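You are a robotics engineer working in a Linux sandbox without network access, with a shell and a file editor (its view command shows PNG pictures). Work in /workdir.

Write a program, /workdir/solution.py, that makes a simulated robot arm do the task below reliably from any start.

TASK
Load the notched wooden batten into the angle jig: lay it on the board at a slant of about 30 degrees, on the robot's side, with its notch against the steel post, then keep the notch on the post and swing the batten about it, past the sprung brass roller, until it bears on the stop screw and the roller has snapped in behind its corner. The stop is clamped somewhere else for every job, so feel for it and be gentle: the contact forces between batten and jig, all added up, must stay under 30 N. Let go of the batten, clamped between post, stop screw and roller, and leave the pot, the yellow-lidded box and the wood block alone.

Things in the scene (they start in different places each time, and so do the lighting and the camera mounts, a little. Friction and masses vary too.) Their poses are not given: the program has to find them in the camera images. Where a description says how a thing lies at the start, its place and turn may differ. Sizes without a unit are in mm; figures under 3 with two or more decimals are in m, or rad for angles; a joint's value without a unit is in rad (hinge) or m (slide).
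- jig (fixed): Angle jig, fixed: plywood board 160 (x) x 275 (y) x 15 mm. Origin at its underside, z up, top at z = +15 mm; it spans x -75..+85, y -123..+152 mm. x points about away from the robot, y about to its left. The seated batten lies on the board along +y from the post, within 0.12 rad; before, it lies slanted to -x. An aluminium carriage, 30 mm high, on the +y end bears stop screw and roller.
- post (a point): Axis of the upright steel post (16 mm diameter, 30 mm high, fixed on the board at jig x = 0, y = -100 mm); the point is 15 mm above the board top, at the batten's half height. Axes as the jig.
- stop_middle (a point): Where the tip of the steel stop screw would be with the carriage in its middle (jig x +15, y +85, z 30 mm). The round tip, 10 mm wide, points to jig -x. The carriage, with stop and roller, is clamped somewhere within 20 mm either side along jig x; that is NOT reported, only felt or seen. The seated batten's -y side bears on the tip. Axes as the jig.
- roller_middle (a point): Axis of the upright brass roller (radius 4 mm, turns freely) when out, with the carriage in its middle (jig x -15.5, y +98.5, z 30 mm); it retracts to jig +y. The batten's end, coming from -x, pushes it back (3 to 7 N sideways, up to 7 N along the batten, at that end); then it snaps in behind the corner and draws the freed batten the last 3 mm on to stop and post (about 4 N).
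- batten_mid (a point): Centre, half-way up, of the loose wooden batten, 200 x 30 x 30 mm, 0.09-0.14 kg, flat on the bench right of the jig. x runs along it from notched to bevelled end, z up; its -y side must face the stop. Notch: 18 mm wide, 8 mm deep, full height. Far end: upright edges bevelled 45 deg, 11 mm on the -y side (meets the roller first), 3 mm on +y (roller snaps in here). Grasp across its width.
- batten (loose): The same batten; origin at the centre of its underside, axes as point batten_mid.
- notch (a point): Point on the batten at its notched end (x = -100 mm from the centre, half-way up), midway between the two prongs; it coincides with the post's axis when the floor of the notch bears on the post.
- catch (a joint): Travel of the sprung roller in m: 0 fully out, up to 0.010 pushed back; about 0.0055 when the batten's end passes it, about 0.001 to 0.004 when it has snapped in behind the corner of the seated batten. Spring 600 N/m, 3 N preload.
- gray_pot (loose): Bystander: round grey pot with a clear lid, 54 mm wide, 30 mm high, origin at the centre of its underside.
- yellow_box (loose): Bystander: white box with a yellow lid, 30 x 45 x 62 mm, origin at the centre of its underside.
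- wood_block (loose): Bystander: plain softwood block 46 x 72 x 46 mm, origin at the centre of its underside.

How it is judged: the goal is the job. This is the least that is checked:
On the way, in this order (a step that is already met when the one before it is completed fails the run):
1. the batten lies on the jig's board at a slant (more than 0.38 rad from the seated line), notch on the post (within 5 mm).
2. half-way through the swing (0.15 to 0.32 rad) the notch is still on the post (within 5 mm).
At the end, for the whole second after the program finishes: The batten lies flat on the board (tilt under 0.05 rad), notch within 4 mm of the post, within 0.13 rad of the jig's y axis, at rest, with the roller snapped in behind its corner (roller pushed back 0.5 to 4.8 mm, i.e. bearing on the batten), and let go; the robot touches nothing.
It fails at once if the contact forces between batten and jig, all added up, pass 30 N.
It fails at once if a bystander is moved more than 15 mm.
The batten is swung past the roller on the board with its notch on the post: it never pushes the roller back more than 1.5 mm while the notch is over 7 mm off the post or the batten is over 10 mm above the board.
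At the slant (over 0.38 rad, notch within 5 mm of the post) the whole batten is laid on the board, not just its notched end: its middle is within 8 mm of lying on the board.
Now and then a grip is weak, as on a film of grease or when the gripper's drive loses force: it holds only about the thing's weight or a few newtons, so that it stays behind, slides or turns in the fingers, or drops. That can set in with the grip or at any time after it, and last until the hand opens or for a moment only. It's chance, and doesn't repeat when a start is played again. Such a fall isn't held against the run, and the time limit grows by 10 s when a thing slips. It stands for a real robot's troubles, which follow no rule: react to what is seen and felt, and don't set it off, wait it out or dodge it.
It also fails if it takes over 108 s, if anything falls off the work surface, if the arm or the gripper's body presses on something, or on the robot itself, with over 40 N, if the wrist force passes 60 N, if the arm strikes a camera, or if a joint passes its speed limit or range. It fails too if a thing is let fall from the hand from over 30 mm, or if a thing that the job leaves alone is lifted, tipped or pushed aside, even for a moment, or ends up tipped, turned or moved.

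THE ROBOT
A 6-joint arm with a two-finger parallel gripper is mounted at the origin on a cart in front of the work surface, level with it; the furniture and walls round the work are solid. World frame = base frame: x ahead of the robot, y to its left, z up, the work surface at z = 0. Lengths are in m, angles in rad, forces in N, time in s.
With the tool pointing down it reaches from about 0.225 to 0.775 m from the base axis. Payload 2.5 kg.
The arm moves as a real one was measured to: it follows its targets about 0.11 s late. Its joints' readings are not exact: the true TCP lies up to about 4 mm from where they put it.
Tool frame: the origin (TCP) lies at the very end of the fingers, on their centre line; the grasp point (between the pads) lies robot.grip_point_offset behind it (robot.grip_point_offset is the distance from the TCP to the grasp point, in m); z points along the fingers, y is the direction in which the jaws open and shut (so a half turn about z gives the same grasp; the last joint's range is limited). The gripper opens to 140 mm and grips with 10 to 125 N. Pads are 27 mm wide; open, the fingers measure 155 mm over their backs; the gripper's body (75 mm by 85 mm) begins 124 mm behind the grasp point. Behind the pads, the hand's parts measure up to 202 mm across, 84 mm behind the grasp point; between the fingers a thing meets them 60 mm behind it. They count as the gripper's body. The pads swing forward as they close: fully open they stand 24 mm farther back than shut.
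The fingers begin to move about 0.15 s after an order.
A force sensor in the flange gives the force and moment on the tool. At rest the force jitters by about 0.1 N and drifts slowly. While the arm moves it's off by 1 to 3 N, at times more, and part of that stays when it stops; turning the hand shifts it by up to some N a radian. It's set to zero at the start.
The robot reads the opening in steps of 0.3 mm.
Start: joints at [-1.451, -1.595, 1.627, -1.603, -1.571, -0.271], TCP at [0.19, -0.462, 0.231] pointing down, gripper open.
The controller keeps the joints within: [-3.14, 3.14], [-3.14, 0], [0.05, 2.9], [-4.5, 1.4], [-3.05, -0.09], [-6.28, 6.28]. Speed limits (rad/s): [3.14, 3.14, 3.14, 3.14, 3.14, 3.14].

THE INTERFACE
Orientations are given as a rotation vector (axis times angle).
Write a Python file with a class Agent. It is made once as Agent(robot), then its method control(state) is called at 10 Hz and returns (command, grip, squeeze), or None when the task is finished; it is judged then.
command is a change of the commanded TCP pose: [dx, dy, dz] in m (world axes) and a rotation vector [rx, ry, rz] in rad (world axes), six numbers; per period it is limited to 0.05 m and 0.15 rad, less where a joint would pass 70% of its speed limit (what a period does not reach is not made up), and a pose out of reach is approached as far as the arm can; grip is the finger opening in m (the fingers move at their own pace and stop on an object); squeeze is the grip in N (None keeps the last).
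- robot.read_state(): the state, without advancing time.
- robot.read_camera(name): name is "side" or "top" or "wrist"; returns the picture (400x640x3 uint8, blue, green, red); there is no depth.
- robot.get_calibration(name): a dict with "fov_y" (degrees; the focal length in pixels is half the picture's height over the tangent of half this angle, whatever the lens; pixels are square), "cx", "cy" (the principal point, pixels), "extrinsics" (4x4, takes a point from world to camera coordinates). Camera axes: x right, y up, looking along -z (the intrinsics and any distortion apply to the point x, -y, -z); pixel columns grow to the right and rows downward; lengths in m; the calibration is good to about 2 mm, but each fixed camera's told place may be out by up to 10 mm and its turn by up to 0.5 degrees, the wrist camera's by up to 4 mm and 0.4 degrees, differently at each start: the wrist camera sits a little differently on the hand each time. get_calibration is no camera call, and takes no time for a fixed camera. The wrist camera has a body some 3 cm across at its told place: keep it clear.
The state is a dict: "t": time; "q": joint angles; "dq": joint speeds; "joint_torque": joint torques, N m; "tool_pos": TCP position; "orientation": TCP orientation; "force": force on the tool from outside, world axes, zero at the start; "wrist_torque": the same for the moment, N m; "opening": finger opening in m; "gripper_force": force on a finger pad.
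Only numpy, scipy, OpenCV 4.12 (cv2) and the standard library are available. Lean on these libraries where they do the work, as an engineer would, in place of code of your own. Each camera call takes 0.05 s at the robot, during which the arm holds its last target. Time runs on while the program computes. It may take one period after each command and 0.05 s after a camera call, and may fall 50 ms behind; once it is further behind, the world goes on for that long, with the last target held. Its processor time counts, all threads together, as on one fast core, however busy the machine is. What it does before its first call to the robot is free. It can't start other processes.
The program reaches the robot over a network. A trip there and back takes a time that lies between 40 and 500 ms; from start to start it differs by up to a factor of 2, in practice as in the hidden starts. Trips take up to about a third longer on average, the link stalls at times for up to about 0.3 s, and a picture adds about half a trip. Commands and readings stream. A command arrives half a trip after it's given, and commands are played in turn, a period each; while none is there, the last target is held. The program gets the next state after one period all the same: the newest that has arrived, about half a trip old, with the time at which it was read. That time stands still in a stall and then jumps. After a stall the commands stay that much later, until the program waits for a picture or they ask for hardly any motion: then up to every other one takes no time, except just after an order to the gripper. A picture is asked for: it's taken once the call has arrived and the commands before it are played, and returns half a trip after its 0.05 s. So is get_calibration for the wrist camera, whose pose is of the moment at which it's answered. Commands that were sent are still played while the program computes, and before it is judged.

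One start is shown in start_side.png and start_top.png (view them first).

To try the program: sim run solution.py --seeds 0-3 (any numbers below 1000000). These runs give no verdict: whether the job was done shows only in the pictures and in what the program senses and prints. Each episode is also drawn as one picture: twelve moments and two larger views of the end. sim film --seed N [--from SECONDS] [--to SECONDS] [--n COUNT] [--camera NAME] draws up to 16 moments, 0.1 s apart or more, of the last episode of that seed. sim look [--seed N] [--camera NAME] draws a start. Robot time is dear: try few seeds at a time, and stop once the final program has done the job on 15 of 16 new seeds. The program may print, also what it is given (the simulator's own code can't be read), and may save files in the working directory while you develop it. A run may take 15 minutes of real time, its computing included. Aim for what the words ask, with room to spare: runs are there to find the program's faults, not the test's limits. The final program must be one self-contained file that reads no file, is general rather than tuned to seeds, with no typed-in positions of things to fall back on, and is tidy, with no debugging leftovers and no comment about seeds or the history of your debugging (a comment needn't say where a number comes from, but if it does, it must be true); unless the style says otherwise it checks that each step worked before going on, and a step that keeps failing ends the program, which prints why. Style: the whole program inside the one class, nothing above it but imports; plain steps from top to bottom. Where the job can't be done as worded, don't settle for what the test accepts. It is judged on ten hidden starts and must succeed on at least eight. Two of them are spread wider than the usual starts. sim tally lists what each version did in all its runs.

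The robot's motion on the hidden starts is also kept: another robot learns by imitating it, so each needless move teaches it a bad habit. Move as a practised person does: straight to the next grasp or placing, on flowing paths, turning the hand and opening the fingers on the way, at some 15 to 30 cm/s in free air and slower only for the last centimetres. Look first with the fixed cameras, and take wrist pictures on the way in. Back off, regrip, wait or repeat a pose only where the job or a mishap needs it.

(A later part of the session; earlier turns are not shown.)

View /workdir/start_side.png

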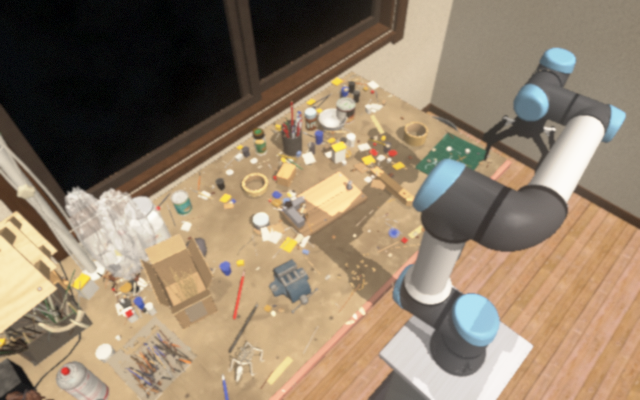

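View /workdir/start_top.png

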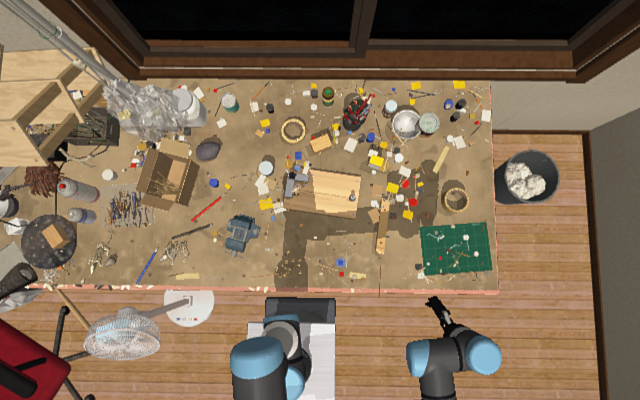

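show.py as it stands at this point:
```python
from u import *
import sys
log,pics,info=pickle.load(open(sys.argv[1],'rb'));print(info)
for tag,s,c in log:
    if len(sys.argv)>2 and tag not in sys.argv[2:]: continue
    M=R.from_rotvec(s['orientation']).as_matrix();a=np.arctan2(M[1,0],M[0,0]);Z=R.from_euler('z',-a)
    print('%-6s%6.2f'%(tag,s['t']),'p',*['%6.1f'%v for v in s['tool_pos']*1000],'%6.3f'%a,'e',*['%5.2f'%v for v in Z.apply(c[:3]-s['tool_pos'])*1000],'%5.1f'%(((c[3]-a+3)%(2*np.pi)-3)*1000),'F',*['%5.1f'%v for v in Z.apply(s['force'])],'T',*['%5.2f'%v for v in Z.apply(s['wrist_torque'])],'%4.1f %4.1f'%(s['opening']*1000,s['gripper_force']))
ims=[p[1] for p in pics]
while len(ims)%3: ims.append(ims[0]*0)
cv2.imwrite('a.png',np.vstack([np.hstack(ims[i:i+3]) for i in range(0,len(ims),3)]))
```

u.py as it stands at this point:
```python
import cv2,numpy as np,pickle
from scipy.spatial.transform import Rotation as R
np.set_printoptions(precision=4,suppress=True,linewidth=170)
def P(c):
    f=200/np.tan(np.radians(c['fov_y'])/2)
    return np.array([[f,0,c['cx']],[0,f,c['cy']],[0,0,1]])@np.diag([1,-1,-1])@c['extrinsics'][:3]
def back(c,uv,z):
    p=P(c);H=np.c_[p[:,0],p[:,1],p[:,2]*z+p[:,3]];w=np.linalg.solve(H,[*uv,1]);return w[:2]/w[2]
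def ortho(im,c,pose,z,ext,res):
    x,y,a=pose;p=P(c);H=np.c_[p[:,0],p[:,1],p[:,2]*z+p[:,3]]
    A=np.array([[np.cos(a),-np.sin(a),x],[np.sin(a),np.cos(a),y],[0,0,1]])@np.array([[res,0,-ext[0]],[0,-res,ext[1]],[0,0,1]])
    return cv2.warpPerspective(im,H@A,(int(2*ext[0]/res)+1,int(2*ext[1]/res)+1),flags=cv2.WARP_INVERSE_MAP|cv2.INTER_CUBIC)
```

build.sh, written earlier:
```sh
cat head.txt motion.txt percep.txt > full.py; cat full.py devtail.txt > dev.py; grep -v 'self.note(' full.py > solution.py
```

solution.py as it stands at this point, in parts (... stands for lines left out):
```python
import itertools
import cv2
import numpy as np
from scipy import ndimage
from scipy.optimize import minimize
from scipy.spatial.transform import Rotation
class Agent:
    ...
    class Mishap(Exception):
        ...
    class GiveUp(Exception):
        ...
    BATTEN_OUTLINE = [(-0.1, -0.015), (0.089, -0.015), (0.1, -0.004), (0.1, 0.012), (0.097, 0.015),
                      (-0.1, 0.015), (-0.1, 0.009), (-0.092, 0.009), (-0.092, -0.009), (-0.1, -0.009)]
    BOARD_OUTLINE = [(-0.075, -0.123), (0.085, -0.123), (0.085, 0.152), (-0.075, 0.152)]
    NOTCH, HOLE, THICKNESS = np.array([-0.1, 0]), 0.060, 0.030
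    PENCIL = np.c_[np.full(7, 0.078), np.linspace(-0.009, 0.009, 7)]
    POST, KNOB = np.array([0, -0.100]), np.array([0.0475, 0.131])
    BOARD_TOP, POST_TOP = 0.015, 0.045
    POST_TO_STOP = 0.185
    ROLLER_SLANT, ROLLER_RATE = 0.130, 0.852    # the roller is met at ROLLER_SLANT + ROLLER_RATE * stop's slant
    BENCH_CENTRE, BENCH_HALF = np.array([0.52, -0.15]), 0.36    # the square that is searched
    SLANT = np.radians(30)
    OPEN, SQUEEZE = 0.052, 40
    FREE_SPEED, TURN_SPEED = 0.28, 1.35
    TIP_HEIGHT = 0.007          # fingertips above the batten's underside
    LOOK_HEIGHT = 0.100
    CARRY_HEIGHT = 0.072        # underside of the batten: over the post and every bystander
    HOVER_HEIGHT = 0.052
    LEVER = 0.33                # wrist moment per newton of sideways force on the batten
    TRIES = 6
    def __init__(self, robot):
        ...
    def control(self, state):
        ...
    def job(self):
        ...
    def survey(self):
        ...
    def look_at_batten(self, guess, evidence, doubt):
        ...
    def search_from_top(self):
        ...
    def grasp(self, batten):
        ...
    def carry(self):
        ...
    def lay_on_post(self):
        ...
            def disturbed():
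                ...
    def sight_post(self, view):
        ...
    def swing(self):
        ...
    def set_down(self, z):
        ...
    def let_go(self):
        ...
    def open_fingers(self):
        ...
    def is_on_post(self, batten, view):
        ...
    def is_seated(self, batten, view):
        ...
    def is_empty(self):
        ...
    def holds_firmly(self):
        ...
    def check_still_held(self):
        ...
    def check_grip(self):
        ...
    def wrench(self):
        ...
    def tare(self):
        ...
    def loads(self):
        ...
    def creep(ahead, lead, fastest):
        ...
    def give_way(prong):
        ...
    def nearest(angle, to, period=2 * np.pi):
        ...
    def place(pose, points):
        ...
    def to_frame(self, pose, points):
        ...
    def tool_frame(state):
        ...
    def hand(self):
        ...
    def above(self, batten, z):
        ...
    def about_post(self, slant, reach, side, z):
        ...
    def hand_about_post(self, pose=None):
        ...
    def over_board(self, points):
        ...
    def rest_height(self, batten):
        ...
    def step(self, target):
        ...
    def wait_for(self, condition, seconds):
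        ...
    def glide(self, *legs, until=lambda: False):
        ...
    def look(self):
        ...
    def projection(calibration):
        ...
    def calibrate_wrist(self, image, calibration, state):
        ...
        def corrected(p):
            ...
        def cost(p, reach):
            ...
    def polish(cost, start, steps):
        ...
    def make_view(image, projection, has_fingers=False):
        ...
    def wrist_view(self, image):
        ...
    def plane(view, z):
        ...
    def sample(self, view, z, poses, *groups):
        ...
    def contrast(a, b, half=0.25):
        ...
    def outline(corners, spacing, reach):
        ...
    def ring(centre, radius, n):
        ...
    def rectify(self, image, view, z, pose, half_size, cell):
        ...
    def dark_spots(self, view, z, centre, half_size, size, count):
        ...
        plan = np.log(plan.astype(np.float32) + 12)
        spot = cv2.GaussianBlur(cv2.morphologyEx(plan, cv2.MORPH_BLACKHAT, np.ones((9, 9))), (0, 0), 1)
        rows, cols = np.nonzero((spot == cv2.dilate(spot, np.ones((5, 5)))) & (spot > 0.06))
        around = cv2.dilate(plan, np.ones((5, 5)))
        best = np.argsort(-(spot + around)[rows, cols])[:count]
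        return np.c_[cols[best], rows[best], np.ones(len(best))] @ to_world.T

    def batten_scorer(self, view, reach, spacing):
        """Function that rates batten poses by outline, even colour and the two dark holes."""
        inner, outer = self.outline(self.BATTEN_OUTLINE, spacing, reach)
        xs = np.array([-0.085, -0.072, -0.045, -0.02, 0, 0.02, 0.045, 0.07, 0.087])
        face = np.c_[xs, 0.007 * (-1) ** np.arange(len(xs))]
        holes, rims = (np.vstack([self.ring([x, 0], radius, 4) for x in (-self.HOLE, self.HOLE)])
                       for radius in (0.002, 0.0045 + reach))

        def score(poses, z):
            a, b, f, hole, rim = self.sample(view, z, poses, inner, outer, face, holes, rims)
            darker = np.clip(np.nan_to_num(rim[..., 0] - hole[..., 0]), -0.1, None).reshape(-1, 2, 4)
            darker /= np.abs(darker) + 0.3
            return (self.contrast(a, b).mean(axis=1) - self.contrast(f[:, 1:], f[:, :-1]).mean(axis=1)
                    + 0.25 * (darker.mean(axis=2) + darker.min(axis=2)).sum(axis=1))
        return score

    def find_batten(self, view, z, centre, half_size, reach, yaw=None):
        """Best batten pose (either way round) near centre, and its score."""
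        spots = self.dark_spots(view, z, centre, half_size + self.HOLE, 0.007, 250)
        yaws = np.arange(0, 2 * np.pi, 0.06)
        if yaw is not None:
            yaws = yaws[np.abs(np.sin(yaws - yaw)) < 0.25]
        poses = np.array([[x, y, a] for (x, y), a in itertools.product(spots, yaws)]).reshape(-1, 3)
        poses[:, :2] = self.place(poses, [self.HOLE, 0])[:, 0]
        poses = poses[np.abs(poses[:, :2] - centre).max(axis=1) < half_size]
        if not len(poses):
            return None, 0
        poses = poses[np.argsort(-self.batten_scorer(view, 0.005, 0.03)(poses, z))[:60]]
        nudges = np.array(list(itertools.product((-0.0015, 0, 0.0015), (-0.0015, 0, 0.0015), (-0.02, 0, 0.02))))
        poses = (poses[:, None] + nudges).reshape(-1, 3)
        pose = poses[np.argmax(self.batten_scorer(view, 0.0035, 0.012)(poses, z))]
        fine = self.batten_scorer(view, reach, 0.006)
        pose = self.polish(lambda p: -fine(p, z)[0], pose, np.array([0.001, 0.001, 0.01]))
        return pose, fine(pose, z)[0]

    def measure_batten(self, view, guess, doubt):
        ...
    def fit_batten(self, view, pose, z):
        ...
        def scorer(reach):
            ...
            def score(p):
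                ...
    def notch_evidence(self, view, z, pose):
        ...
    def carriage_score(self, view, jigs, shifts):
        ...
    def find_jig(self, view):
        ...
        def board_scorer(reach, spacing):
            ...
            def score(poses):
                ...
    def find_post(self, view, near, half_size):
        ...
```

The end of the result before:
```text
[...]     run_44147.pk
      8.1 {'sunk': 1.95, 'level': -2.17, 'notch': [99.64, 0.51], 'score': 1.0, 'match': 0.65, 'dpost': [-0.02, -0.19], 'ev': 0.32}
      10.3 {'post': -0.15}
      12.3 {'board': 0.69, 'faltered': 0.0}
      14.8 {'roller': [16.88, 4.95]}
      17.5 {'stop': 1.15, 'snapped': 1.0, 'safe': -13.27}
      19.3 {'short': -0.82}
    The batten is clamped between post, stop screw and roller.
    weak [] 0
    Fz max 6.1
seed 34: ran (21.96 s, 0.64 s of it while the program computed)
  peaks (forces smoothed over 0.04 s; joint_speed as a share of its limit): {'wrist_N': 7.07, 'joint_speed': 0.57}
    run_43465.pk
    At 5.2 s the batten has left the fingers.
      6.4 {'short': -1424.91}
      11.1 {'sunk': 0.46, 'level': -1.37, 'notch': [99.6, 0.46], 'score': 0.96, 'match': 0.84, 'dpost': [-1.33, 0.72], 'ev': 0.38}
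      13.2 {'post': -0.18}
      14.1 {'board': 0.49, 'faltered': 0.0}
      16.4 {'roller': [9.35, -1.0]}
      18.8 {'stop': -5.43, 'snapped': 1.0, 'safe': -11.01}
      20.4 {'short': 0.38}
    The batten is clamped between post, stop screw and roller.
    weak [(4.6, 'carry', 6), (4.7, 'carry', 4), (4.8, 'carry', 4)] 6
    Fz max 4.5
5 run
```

```bash
cd /workdir; python3 show.py d/run_43000.pk look_a | awk 'NR%8==1' | cut -c1-60; python3 - <<'E'
from u import *
from full import Agent
A=Agent(None);log,pics,info=pickle.load(open('d/run_43000.pk','rb'));A.jig=info['jig'];print(info)
for tag,im,Pm,st in pics:
    v=A.make_view(im,Pm,True);T=A.tool_frame(st);h=np.array([*T[:2,3],np.arctan2(T[1,0],T[0,0])+np.pi])
    b,z,s=A.measure_batten(v,h,.05);print(st['t'],h,b,z,s,A.notch_evidence(v,z,b))
E
sim look --seed 31 --camera top
```

View /workdir/a.png

```text
{'jig': array([ 0.6287, -0.099 , -0.0141])}
look_a  1.32 p  238.5 -428.2  221.0 -1.159 e -19.31 87.99 -1
look_a  2.12 p  413.9 -302.0  183.7 -1.081 e -12.55 89.89 -1
look_a  2.92 p  588.0 -176.7  146.7 -1.005 e -5.75 92.88 -16
look_a  3.73 p  763.7  -50.4  109.4 -0.927 e  0.58 52.12 -9.
look_a  5.16 p  792.3  -29.2  102.7 -0.914 e -2.52 -77.61 13
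look_a  5.95 p  627.1 -148.6  138.4 -0.987 e  3.26 -90.49 15
look_a  6.74 p  454.8 -272.6  175.0 -1.063 e 10.66 -94.44 16
look_a  7.54 p  278.9 -399.1  212.4 -1.141 e 16.77 -87.34 15
look_a  8.60 p  195.1 -459.1  230.2 -1.178 e -14.24 60.46 -1
look_a  9.39 p  312.0 -375.5  205.4 -1.126 e -24.43 132.96 -
look_a 10.19 p  487.3 -249.5  168.1 -1.047 e -13.94 135.25 -
look_a 10.99 p  663.4 -123.0  130.8 -0.969 e -3.28 135.21 -2
look_a 12.60 p  806.5  -19.6  100.0 -0.905 e -0.86 -19.76  3
look_a 13.42 p  693.4 -101.5  124.4 -0.956 e  0.28 -90.61 15
look_a 14.23 p  533.7 -216.1  158.3 -1.027 e  8.37 -110.51 1
look_a 15.02 p  361.4 -339.9  194.9 -1.104 e 17.55 -114.08 1
look_a 16.14 p  190.5 -462.3  231.2 -1.180 e  0.96  4.68 -1.
look_a 16.93 p  273.6 -446.7  201.6 -1.719 e -23.83 67.25 -2
look_a 17.73 p  436.9 -415.4  143.3 -2.777 e -70.30 12.24 -2
look_a 21.20 p  546.1 -396.1   72.2  2.712 e  0.34  0.05 14.
look_a 41.72 p  644.1  -74.4   29.2 -1.628 e -0.04 -0.04 62.
{'jig': array([ 0.6287, -0.099 , -0.0141])}
4.2833 [ 0.8063 -0.0191  2.2333] [0.8209 0.0145 3.1249] 0.044640430401232056 0.5600722 -0.18588035
12.0 [ 0.8065 -0.0196  2.2367] [0.8171 0.0225 3.1795] 0.03170059009212628 0.53426576 -0.16740713
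18.675 [ 0.5579 -0.392   5.8641] [ 0.5457 -0.3964  5.8493] 0.027274451222907743 1.0473621 1.3286631
21.8833 [ 0.5457 -0.3963  5.8496] [ 0.5455 -0.396   5.8548] 0.02727866701646102 1.0520136 0.79977655
26.95 [ 0.5697 -0.096   2.0803] [ 0.5703 -0.0968  2.0825] 0.08048559667922972 1.1521556 0.12741685
28.55 [ 0.5864 -0.0808  2.0803] [ 0.5866 -0.0798  2.0945] 0.044053367066035236 1.1244779 0.31476942
42.6667 [ 0.6441 -0.0744  1.5154] [ 0.6444 -0.0738  1.5328] 0.044383605233066045 1.3037568 1.1496253
picture: /workdir/pics/look_78.png
```

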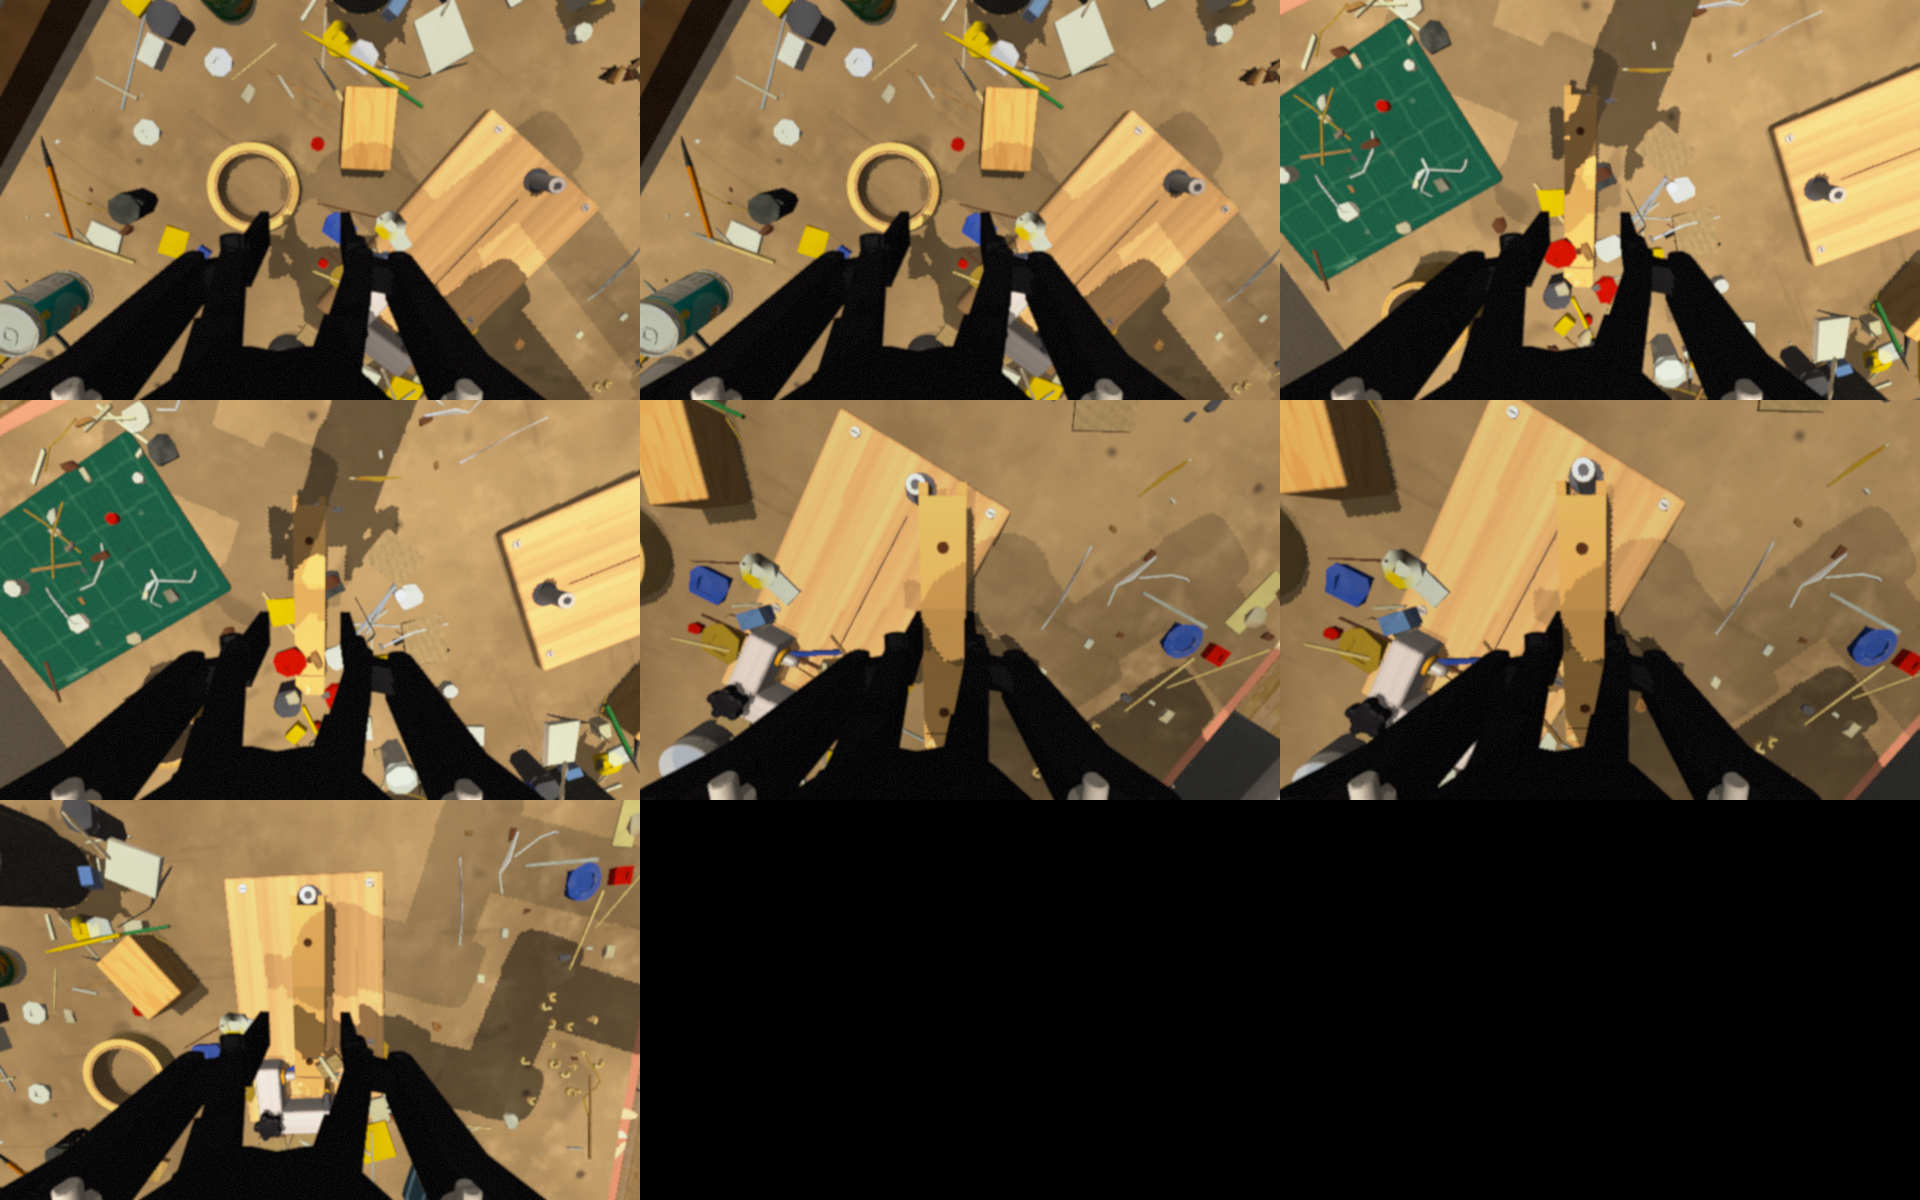

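```bash
cd /workdir; cp pics/look_78.png d/top31.png; python3 show.py d/run_43000.pk lay_on swing | cut -c1-140 | sed -n '2,36p;54,84p'
```

```text
lay_on 26.58 p  569.5  -98.7   66.5 -1.086 e -2.31  1.49 -7.45  24.7 F  -0.7  -0.1  -2.0 T  0.05  0.07  0.01 28.1 41.5
lay_on 26.70 p  569.7  -96.3   61.1 -1.065 e -0.29  0.46 -2.42   4.1 F  -0.8  -0.9  -1.6 T  0.00  0.02  0.02 28.1 41.5
lay_on 27.08 p  569.7  -96.0   58.9 -1.061 e -0.63  1.97 -2.67   0.0 F   0.1  -0.8  -1.3 T -0.02  0.00  0.01 28.1 41.5
lay_on 27.20 p  569.7  -96.0   58.9 -1.061 e -2.02  5.75 -8.18   0.0 F   0.0  -0.6  -1.1 T -0.03  0.00  0.00 28.1 41.5
lay_on 27.27 p  569.8  -95.8   58.6 -1.061 e -3.91 10.87 -15.64   0.0 F  -0.1  -1.1  -1.0 T -0.06 -0.03  0.01 28.1 41.5
lay_on 27.40 p  570.9  -94.7   56.5 -1.061 e -5.33 14.63 -21.19   0.1 F  -0.1  -2.6  -1.7 T -0.09 -0.02  0.04 28.1 41.5
lay_on 27.50 p  573.0  -92.3   52.2 -1.061 e -5.69 15.45 -22.43   0.1 F  -0.5  -1.1  -0.9 T -0.06 -0.00  0.03 28.1 41.5
lay_on 27.60 p  576.6  -89.0   46.0 -1.062 e -5.04 12.47 -18.70   0.4 F  -0.1  -3.5   5.8 T -0.77 -0.58 -0.22 28.1 42.2
lay_on 27.70 p  580.1  -84.9   38.6 -1.062 e -2.42  7.58 -11.90   0.3 F  -0.9  -2.9   4.9 T -0.61 -0.62 -0.17 28.1 42.3
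lay_on 27.80 p  582.8  -81.2   32.3 -1.061 e  1.44  3.44 -6.12   0.0 F   0.3  -0.2  -1.8 T -0.04  0.03  0.00 28.1 41.8
lay_on 27.91 p  584.5  -79.6   28.8 -1.061 e  2.01  1.20 -1.72  -0.1 F   2.1  -5.6  10.5 T -1.69  0.18  0.29 28.1 42.9
lay_on 28.01 p  585.4  -79.6   27.7 -1.061 e  1.59  0.36  2.67  -0.1 F  -0.3  -5.7  10.7 T -1.61  0.79  0.32 28.1 43.0
lay_on 28.09 p  585.9  -80.1   26.9 -1.061 e  0.89  0.18  4.26  -0.2 F  -2.5  -4.6   7.8 T -1.14  1.40  0.24 28.1 42.8
lay_on 28.19 p  586.3  -80.3   27.1 -1.061 e  0.46 -0.06  4.12  -0.2 F  -3.8  -2.2   6.7 T -0.44  1.64  0.16 28.1 42.7
lay_on 28.31 p  586.4  -80.7   29.2 -1.061 e -0.21 -0.24  2.70  -0.0 F  -0.2  -1.0  -1.0 T -0.03 -0.01  0.01 28.1 41.9
lay_on 28.72 p  586.4  -80.7   31.1 -1.061 e -1.11 -1.04  2.86  -0.0 F  -0.6  -0.4  -1.3 T -0.02 -0.00  0.00 28.1 41.9
lay_on 28.82 p  586.3  -80.7   31.2 -1.061 e -0.48 -1.25  3.19  -0.0 F  -0.5  -0.7  -1.7 T -0.01 -0.01  0.01 28.1 41.9
lay_on 28.91 p  585.9  -80.6   31.8 -1.061 e  1.74 -0.96  2.06   0.0 F  -0.3  -0.4  -1.3 T -0.01 -0.02  0.00 28.1 41.9
lay_on 29.02 p  585.1  -80.4   33.5 -1.061 e  4.86 -0.37 -0.27  -0.0 F   0.2  -0.4  -0.8 T -0.02  0.02  0.01 28.1 41.9
lay_on 29.10 p  585.0  -80.8   34.1 -1.061 e  7.22 -0.10 -1.62  -0.1 F   0.1   0.0  -1.5 T -0.03  0.03  0.01 28.1 41.9
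lay_on 29.22 p  585.8  -82.3   33.9 -1.061 e  7.40  0.01 -1.91  -0.1 F  -0.1  -0.4  -1.1 T -0.03  0.01  0.01 28.1 41.9
lay_on 29.32 p  586.9  -84.4   33.2 -1.061 e  5.89  0.04 -1.50  -0.0 F  -0.6  -1.2  -1.6 T -0.02 -0.01  0.01 28.1 41.9
lay_on 29.41 p  588.0  -86.4   32.6 -1.061 e  3.70  0.05 -0.89  -0.0 F  -0.1  -0.3  -1.4 T -0.02 -0.03  0.00 28.1 41.9
lay_on 29.51 p  588.8  -87.7   31.9 -1.061 e  0.20  0.02 -0.30  -0.2 F  -7.6  -0.9   1.4 T -0.13  2.38 -0.02 28.1 42.2
lay_on 29.62 p  589.0  -87.9   31.3 -1.061 e -0.07 -0.06  0.16  -0.7 F -11.8  -0.7   2.0 T -0.10  3.81  0.01 28.1 42.2
lay_on 29.72 p  589.0  -87.8   31.1 -1.060 e  0.05 -0.13  0.18  -0.8 F -10.8  -0.6   1.7 T -0.10  3.35 -0.00 28.1 42.2
lay_on 29.78 p  588.8  -87.5   31.2 -1.061 e  0.30 -0.10 -0.02  -0.7 F  -5.0  -0.7  -0.0 T  0.07  1.64  0.04 28.1 42.0
lay_on 29.92 p  588.7  -87.4   31.2 -1.061 e  0.49 -0.06 -0.14  -0.4 F  -2.7   0.3  -1.2 T  0.20  0.91  0.07 28.1 41.9
lay_on 30.00 p  588.7  -87.4   31.1 -1.061 e  0.51 -0.07 -0.18  -0.4 F  -2.7   0.1  -0.8 T  0.20  0.92  0.08 28.1 42.0
lay_on 30.12 p  588.7  -87.4   31.0 -1.061 e  0.50 -0.08 -0.20  -0.3 F  -3.1   0.2  -0.3 T  0.17  0.94  0.07 28.1 42.0
lay_on 30.18 p  588.7  -87.4   31.0 -1.061 e  0.51 -0.08 -0.25  -0.3 F  -3.4   0.2  -0.3 T  0.14  0.97  0.06 28.1 42.0
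lay_on 30.30 p  588.7  -87.4   30.8 -1.061 e  0.50 -0.05 -0.23  -0.3 F  -3.2  -0.1  -0.0 T  0.07  0.99  0.03 28.1 42.0
lay_on 30.39 p  588.7  -87.4   30.7 -1.061 e  0.50 -0.03 -0.23  -0.3 F  -3.1  -0.1  -0.3 T  0.05  0.97  0.02 28.1 42.0
lay_on 30.51 p  588.7  -87.4   30.6 -1.061 e  0.50 -0.03 -0.23  -0.3 F  -3.0  -0.2  -0.5 T  0.03  0.96  0.02 28.1 42.0
lay_on 30.62 p  588.7  -87.4   30.5 -1.061 e  0.50 -0.03 -0.21  -0.3 F  -3.1  -0.4   0.1 T  0.01  1.00  0.01 28.1 42.0
lay_on 32.41 p  588.7  -87.4   28.5 -1.061 e  0.44 -0.08  0.10  -0.3 F  -3.7  -0.7   3.0 T -0.20  1.29  0.03 28.1 42.3
swing  32.52 p  588.7  -87.4   28.4 -1.061 e  0.38  0.52  0.18  -6.3 F  -3.9  -1.5   3.6 T -0.24  1.34  0.04 28.1 42.4
swing  32.61 p  588.8  -87.5   28.4 -1.061 e  0.33  1.74  0.26 -18.3 F  -4.1  -1.3   4.7 T -0.30  1.41  0.04 28.1 42.4
swing  32.70 p  588.7  -87.4   28.4 -1.061 e  0.34  3.58  0.19 -36.2 F  -3.1  -1.1   2.0 T -0.10  1.17  0.06 28.1 42.2
swing  32.79 p  588.9  -87.3   28.5 -1.064 e  0.41  5.84  0.14 -57.6 F  -3.2  -1.8   2.2 T -0.22  1.16  0.14 28.1 42.2
swing  32.92 p  589.8  -86.8   28.6 -1.075 e  0.47  7.85  0.07 -76.6 F  -4.0  -3.6   4.2 T -0.62  1.29  0.16 28.1 42.4
swing  33.02 p  591.1  -86.1   28.7 -1.090 e  0.51  9.40 -0.01 -91.1 F  -2.7  -4.0   5.1 T -1.01  1.44  0.20 28.1 42.5
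swing  33.12 p  593.2  -85.1   28.8 -1.112 e  0.49 10.21 -0.08 -99.6 F  -3.1  -3.6   5.9 T -0.99  1.46  0.16 28.1 42.6
swing  33.21 p  595.4  -84.0   28.9 -1.136 e  0.45 10.81 -0.16 -104.9 F  -2.5  -4.6   6.4 T -1.27  1.49  0.24 28.1 42.7
swing  33.32 p  598.4  -82.6   28.9 -1.168 e  0.35 10.55 -0.22 -103.0 F  -1.6  -3.8   6.2 T -1.14  1.26  0.24 28.1 42.7
swing  33.41 p  601.1  -81.5   29.0 -1.196 e  0.32 10.76 -0.23 -105.5 F  -1.3  -2.5   6.0 T -0.90  0.99  0.20 28.1 42.6
swing  33.52 p  604.1  -80.3   29.0 -1.228 e  0.27 10.52 -0.26 -103.0 F  -1.3  -3.4   6.6 T -1.00  0.92  0.22 28.1 42.7
swing  33.61 p  606.8  -79.4   29.1 -1.256 e  0.27 10.77 -0.28 -105.5 F  -0.1  -3.3   6.5 T -1.02  0.84  0.24 28.1 42.7
swing  33.71 p  609.7  -78.4   29.1 -1.286 e  0.26 10.70 -0.28 -105.0 F  -0.2  -3.2   6.2 T -1.00  0.75  0.24 28.1 42.7
swing  33.82 p  612.9  -77.5   29.1 -1.318 e  0.14  9.18 -0.29 -90.1 F   0.1  -2.1   5.5 T -0.96  0.68  0.24 28.1 42.7
swing  33.91 p  615.6  -76.7   29.1 -1.346 e  0.07  7.89 -0.29 -77.6 F   0.8  -2.3   5.8 T -0.92  0.63  0.22 28.1 42.6
swing  34.00 p  618.3  -76.1   29.1 -1.373 e  0.03  7.13 -0.28 -70.3 F  -0.0  -2.7   6.9 T -0.87  0.61  0.22 28.1 42.6
swing  34.11 p  620.9  -75.5   29.1 -1.398 e  0.03  6.32 -0.26 -62.5 F   0.2  -1.8   5.5 T -0.86  0.60  0.22 28.1 42.6
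swing  34.22 p  622.7  -75.1   29.2 -1.417 e  0.02  5.76 -0.25 -56.9 F   0.1  -2.0   5.3 T -0.86  0.58  0.21 28.1 42.6
swing  34.32 p  624.5  -74.8   29.2 -1.435 e -0.00  4.93 -0.26 -48.7 F   0.5  -2.5   5.2 T -0.82  0.56  0.20 28.1 42.6
swing  34.41 p  626.2  -74.6   29.2 -1.451 e -0.01  4.26 -0.25 -42.3 F   0.7  -2.0   5.5 T -0.80  0.56  0.20 28.1 42.6
swing  34.51 p  627.7  -74.4   29.2 -1.466 e -0.01  3.74 -0.24 -37.3 F   0.3  -1.9   5.5 T -0.78  0.55  0.20 28.1 42.6
swing  34.60 p  628.8  -74.2   29.2 -1.477 e  0.00  3.67 -0.22 -36.6 F   0.0  -2.4   6.1 T -0.78  0.55  0.20 28.1 42.5
swing  34.71 p  629.6  -74.3   29.1 -1.488 e -0.11  3.88 -0.12 -35.4 F   2.7  -5.8   5.6 T -1.95 -0.09  0.47 28.1 42.6
swing  34.82 p  630.6  -74.4   29.1 -1.499 e -0.25  3.86 -0.07 -33.3 F   4.1  -6.9   6.0 T -2.36 -0.33  0.62 28.1 42.7
swing  34.91 p  631.4  -74.3   29.1 -1.508 e -0.25  3.57 -0.03 -29.4 F   3.8  -7.8   6.1 T -2.69 -0.43  0.73 28.1 42.8
swing  35.01 p  632.3  -74.3   29.0 -1.518 e -0.25  3.00  0.01 -22.6 F   3.9  -9.1   5.4 T -3.01 -0.53  0.86 28.1 43.0
swing  35.12 p  633.7  -74.3   29.1 -1.528 e -0.24  1.79 -0.07 -14.4 F   4.3  -3.2   3.1 T -1.04 -0.51  0.41 28.1 42.4
swing  35.22 p  634.6  -74.3   29.2 -1.535 e -0.21  0.98 -0.16  -8.7 F   3.4  -2.1   2.4 T -0.79 -0.42  0.21 28.1 42.4
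swing  35.31 p  635.0  -74.3   29.2 -1.539 e -0.18  0.68 -0.18  -6.1 F   3.1  -2.4   2.7 T -0.71 -0.37  0.23 28.1 42.3
swing  35.41 p  635.3  -74.3   29.2 -1.541 e -0.14  0.59 -0.18  -5.3 F   2.7  -2.6   2.6 T -0.70 -0.28  0.22 28.1 42.3
```

```bash
cd /workdir; for s in $(seq 200 259); do f=$(sim look --seed $s --camera top | awk '{print $2}'); mv $f d/top$s.png; done
cat > t8.py <<'E'
from u import *
import sys,os,time
from full import Agent
A=Agent(None)
c=pickle.load(open('d/start1.pk','rb'))['top'][1];c['extrinsics'][2,3]-=.014
seeds=[31]+list(range(100,172))+list(range(200,260))
truth=pickle.load(open('d/truth.pk','rb')) if os.path.exists('d/truth.pk') else {}
rng=np.random.default_rng(0);bad=[[],[],[]];sc=[[],[],[]];o=[];t=time.process_time()
for s in seeds:
    img=cv2.imread(f'd/top{s}.png')
    if s not in truth:
        top=A.make_view(img,P(c));truth[s]=A.find_batten(top,.03,np.array([.48,-.33]),.2,.003)[0]
    for m in range(3):
        im=img.copy();top=A.make_view(im,P(c))
        if m:
            x=(-1)**m*.06;u=cv2.perspectiveTransform(A.place(truth[s],[x+rng.uniform(-.005,.005),rng.uniform(-.006,.006)])[None],A.plane(top,.03))[0,0]
            col=[(30,30,210),(215,220,220),(20,190,230)][s%3]
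            big=cv2.circle(im,tuple(np.int32(u*16)),int(16*4),col,-1,cv2.LINE_AA,4)
        top=A.make_view(im,P(c));b,bs=A.find_batten(top,.03,A.BENCH_CENTRE,A.BENCH_HALF,.003)
        if np.hypot(*(b-truth[s])[:2])>.012 or abs(np.sin(b[2]-truth[s][2]))>.08: bad[m].append((s,round(float(bs),2),int(1000*np.hypot(*(b-truth[s])[:2]))))
        else: sc[m].append(bs)
    if s>=200 or s==31:
        im=img.copy();jig,sh,js=A.find_jig(A.make_view(img,P(c)))
        for z,p,poly in ((.03,truth[s],A.BATTEN_OUTLINE),(.015,jig,A.BOARD_OUTLINE)):
            cv2.polylines(im,[np.int32(cv2.perspectiveTransform(A.place(p,poly)[None],A.plane(top,z))[0]*16)],True,(255,0,0),1,cv2.LINE_AA,4)
        o.append(im[135:300,240:450])
pickle.dump(truth,open('d/truth.pk','wb'))
for m in range(3): print(len(bad[m]),bad[m][:14],np.sort(sc[m])[:4])
print((time.process_time()-t)/len(seeds)/3)
o+=[o[0]*0]*2;cv2.imwrite('b.png',np.vstack([np.hstack(o[i:i+9]) for i in range(0,63,9)]))
E
python3 t8.py
```

View /workdir/b.png

```text
1 [(234, 0.44, 351)] [0.4894 0.5371 0.6491 0.6945]
112 [(31, 0.67, 442), (100, 0.59, 467), (101, 0.57, 237), (103, 0.66, 463), (105, 0.57, 213), (106, 0.53, 325), (107, 0.61, 379), (109, 0.65, 460), (112, 0.53, 312), (113, 0.63, 402), (114, 0.75, 391), (115, 0.59, 499), (116, 0.59, 380), (117, 0.62, 499)] [0.4562 0.4761 0.4819 0.5356]
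89 [(31, 0.67, 442), (100, 0.59, 467), (103, 0.66, 463), (104, 0.58, 499), (106, 0.53, 325), (107, 0.61, 379), (109, 0.65, 460), (112, 0.53, 312), (113, 0.63, 402), (114, 0.75, 391), (115, 0.59, 499), (116, 0.59, 380), (117, 0.62, 499), (118, 0.59, 577)] [0.4594 0.4786 0.5088 0.5179]
0.09440891147619047
```

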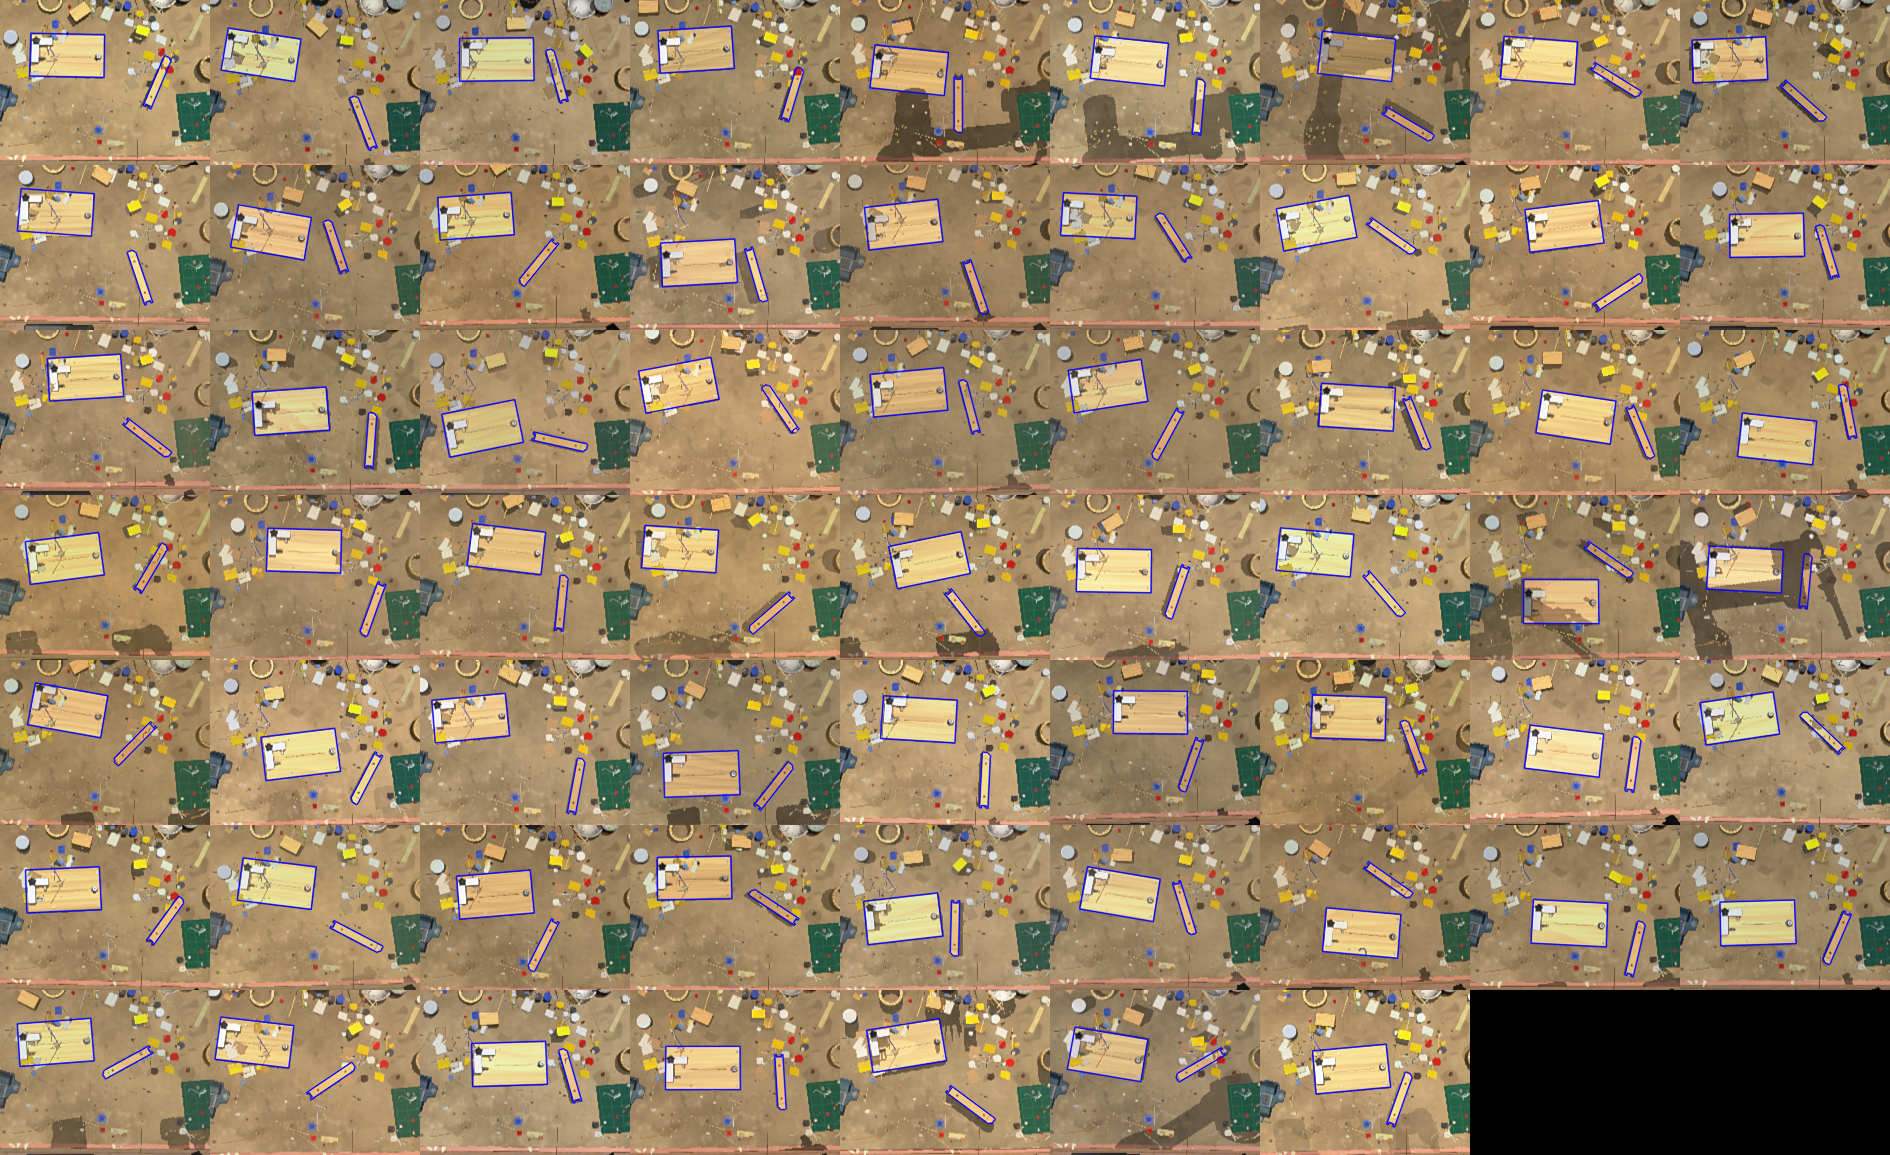

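```bash
cd /workdir; python3 - <<'E'
s=open('percep.txt').read()
a=s.index("    def batten_scorer");b=s.index("    def find_batten")
s=s[:a]+'''    def batten_scorer(self, view, reach, spacing):
        """Function that rates batten poses: a strip of wood with an outline and two dark holes."""
        inner, outer = self.outline(self.BATTEN_OUTLINE, spacing, reach)
        holes, rims = (np.vstack([self.ring([x, 0], radius, 4) for x in (-self.HOLE, self.HOLE)])
                       for radius in (0.002, 0.0045 + reach))

        def score(poses, z):
            a, b, hole, rim = self.sample(view, z, poses, inner, outer, holes, rims)
            hue = np.nan_to_num(a[..., 1:])
            alike = 1 - self.contrast(hue, np.median(hue, axis=1, keepdims=True), 0.3)
            warmer = np.tanh(np.nan_to_num((a - b) @ np.float32([1, 0.4, 1])) / 0.3)
            edges = alike * (self.contrast(a, b) + warmer) * (hue.sum(axis=2) > 0.4)
            darker = np.tanh(np.nan_to_num(rim[..., 0] - hole[..., 0]) / 0.25).reshape(-1, 2, 4)
            return edges.mean(axis=1) + 0.12 * np.clip(darker.min(axis=2), 0, None).sum(axis=1)
        return score

'''+s[b:]
open('percep.txt','w').write(s)
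E
sh build.sh; python3 t8.py
```

```text
1 [(234, 0.79, 18)] [0.9758 1.0349 1.0869 1.1112]
5 [(31, 0.73, 277), (106, 0.77, 270), (121, 0.75, 47), (166, 0.89, 37), (234, 0.76, 246)] [0.703  0.7977 0.829  0.8356]
3 [(132, 0.83, 21), (155, 0.91, 19), (234, 0.76, 246)] [0.8177 0.8206 0.8354 0.8766]
0.11283907254887217
```

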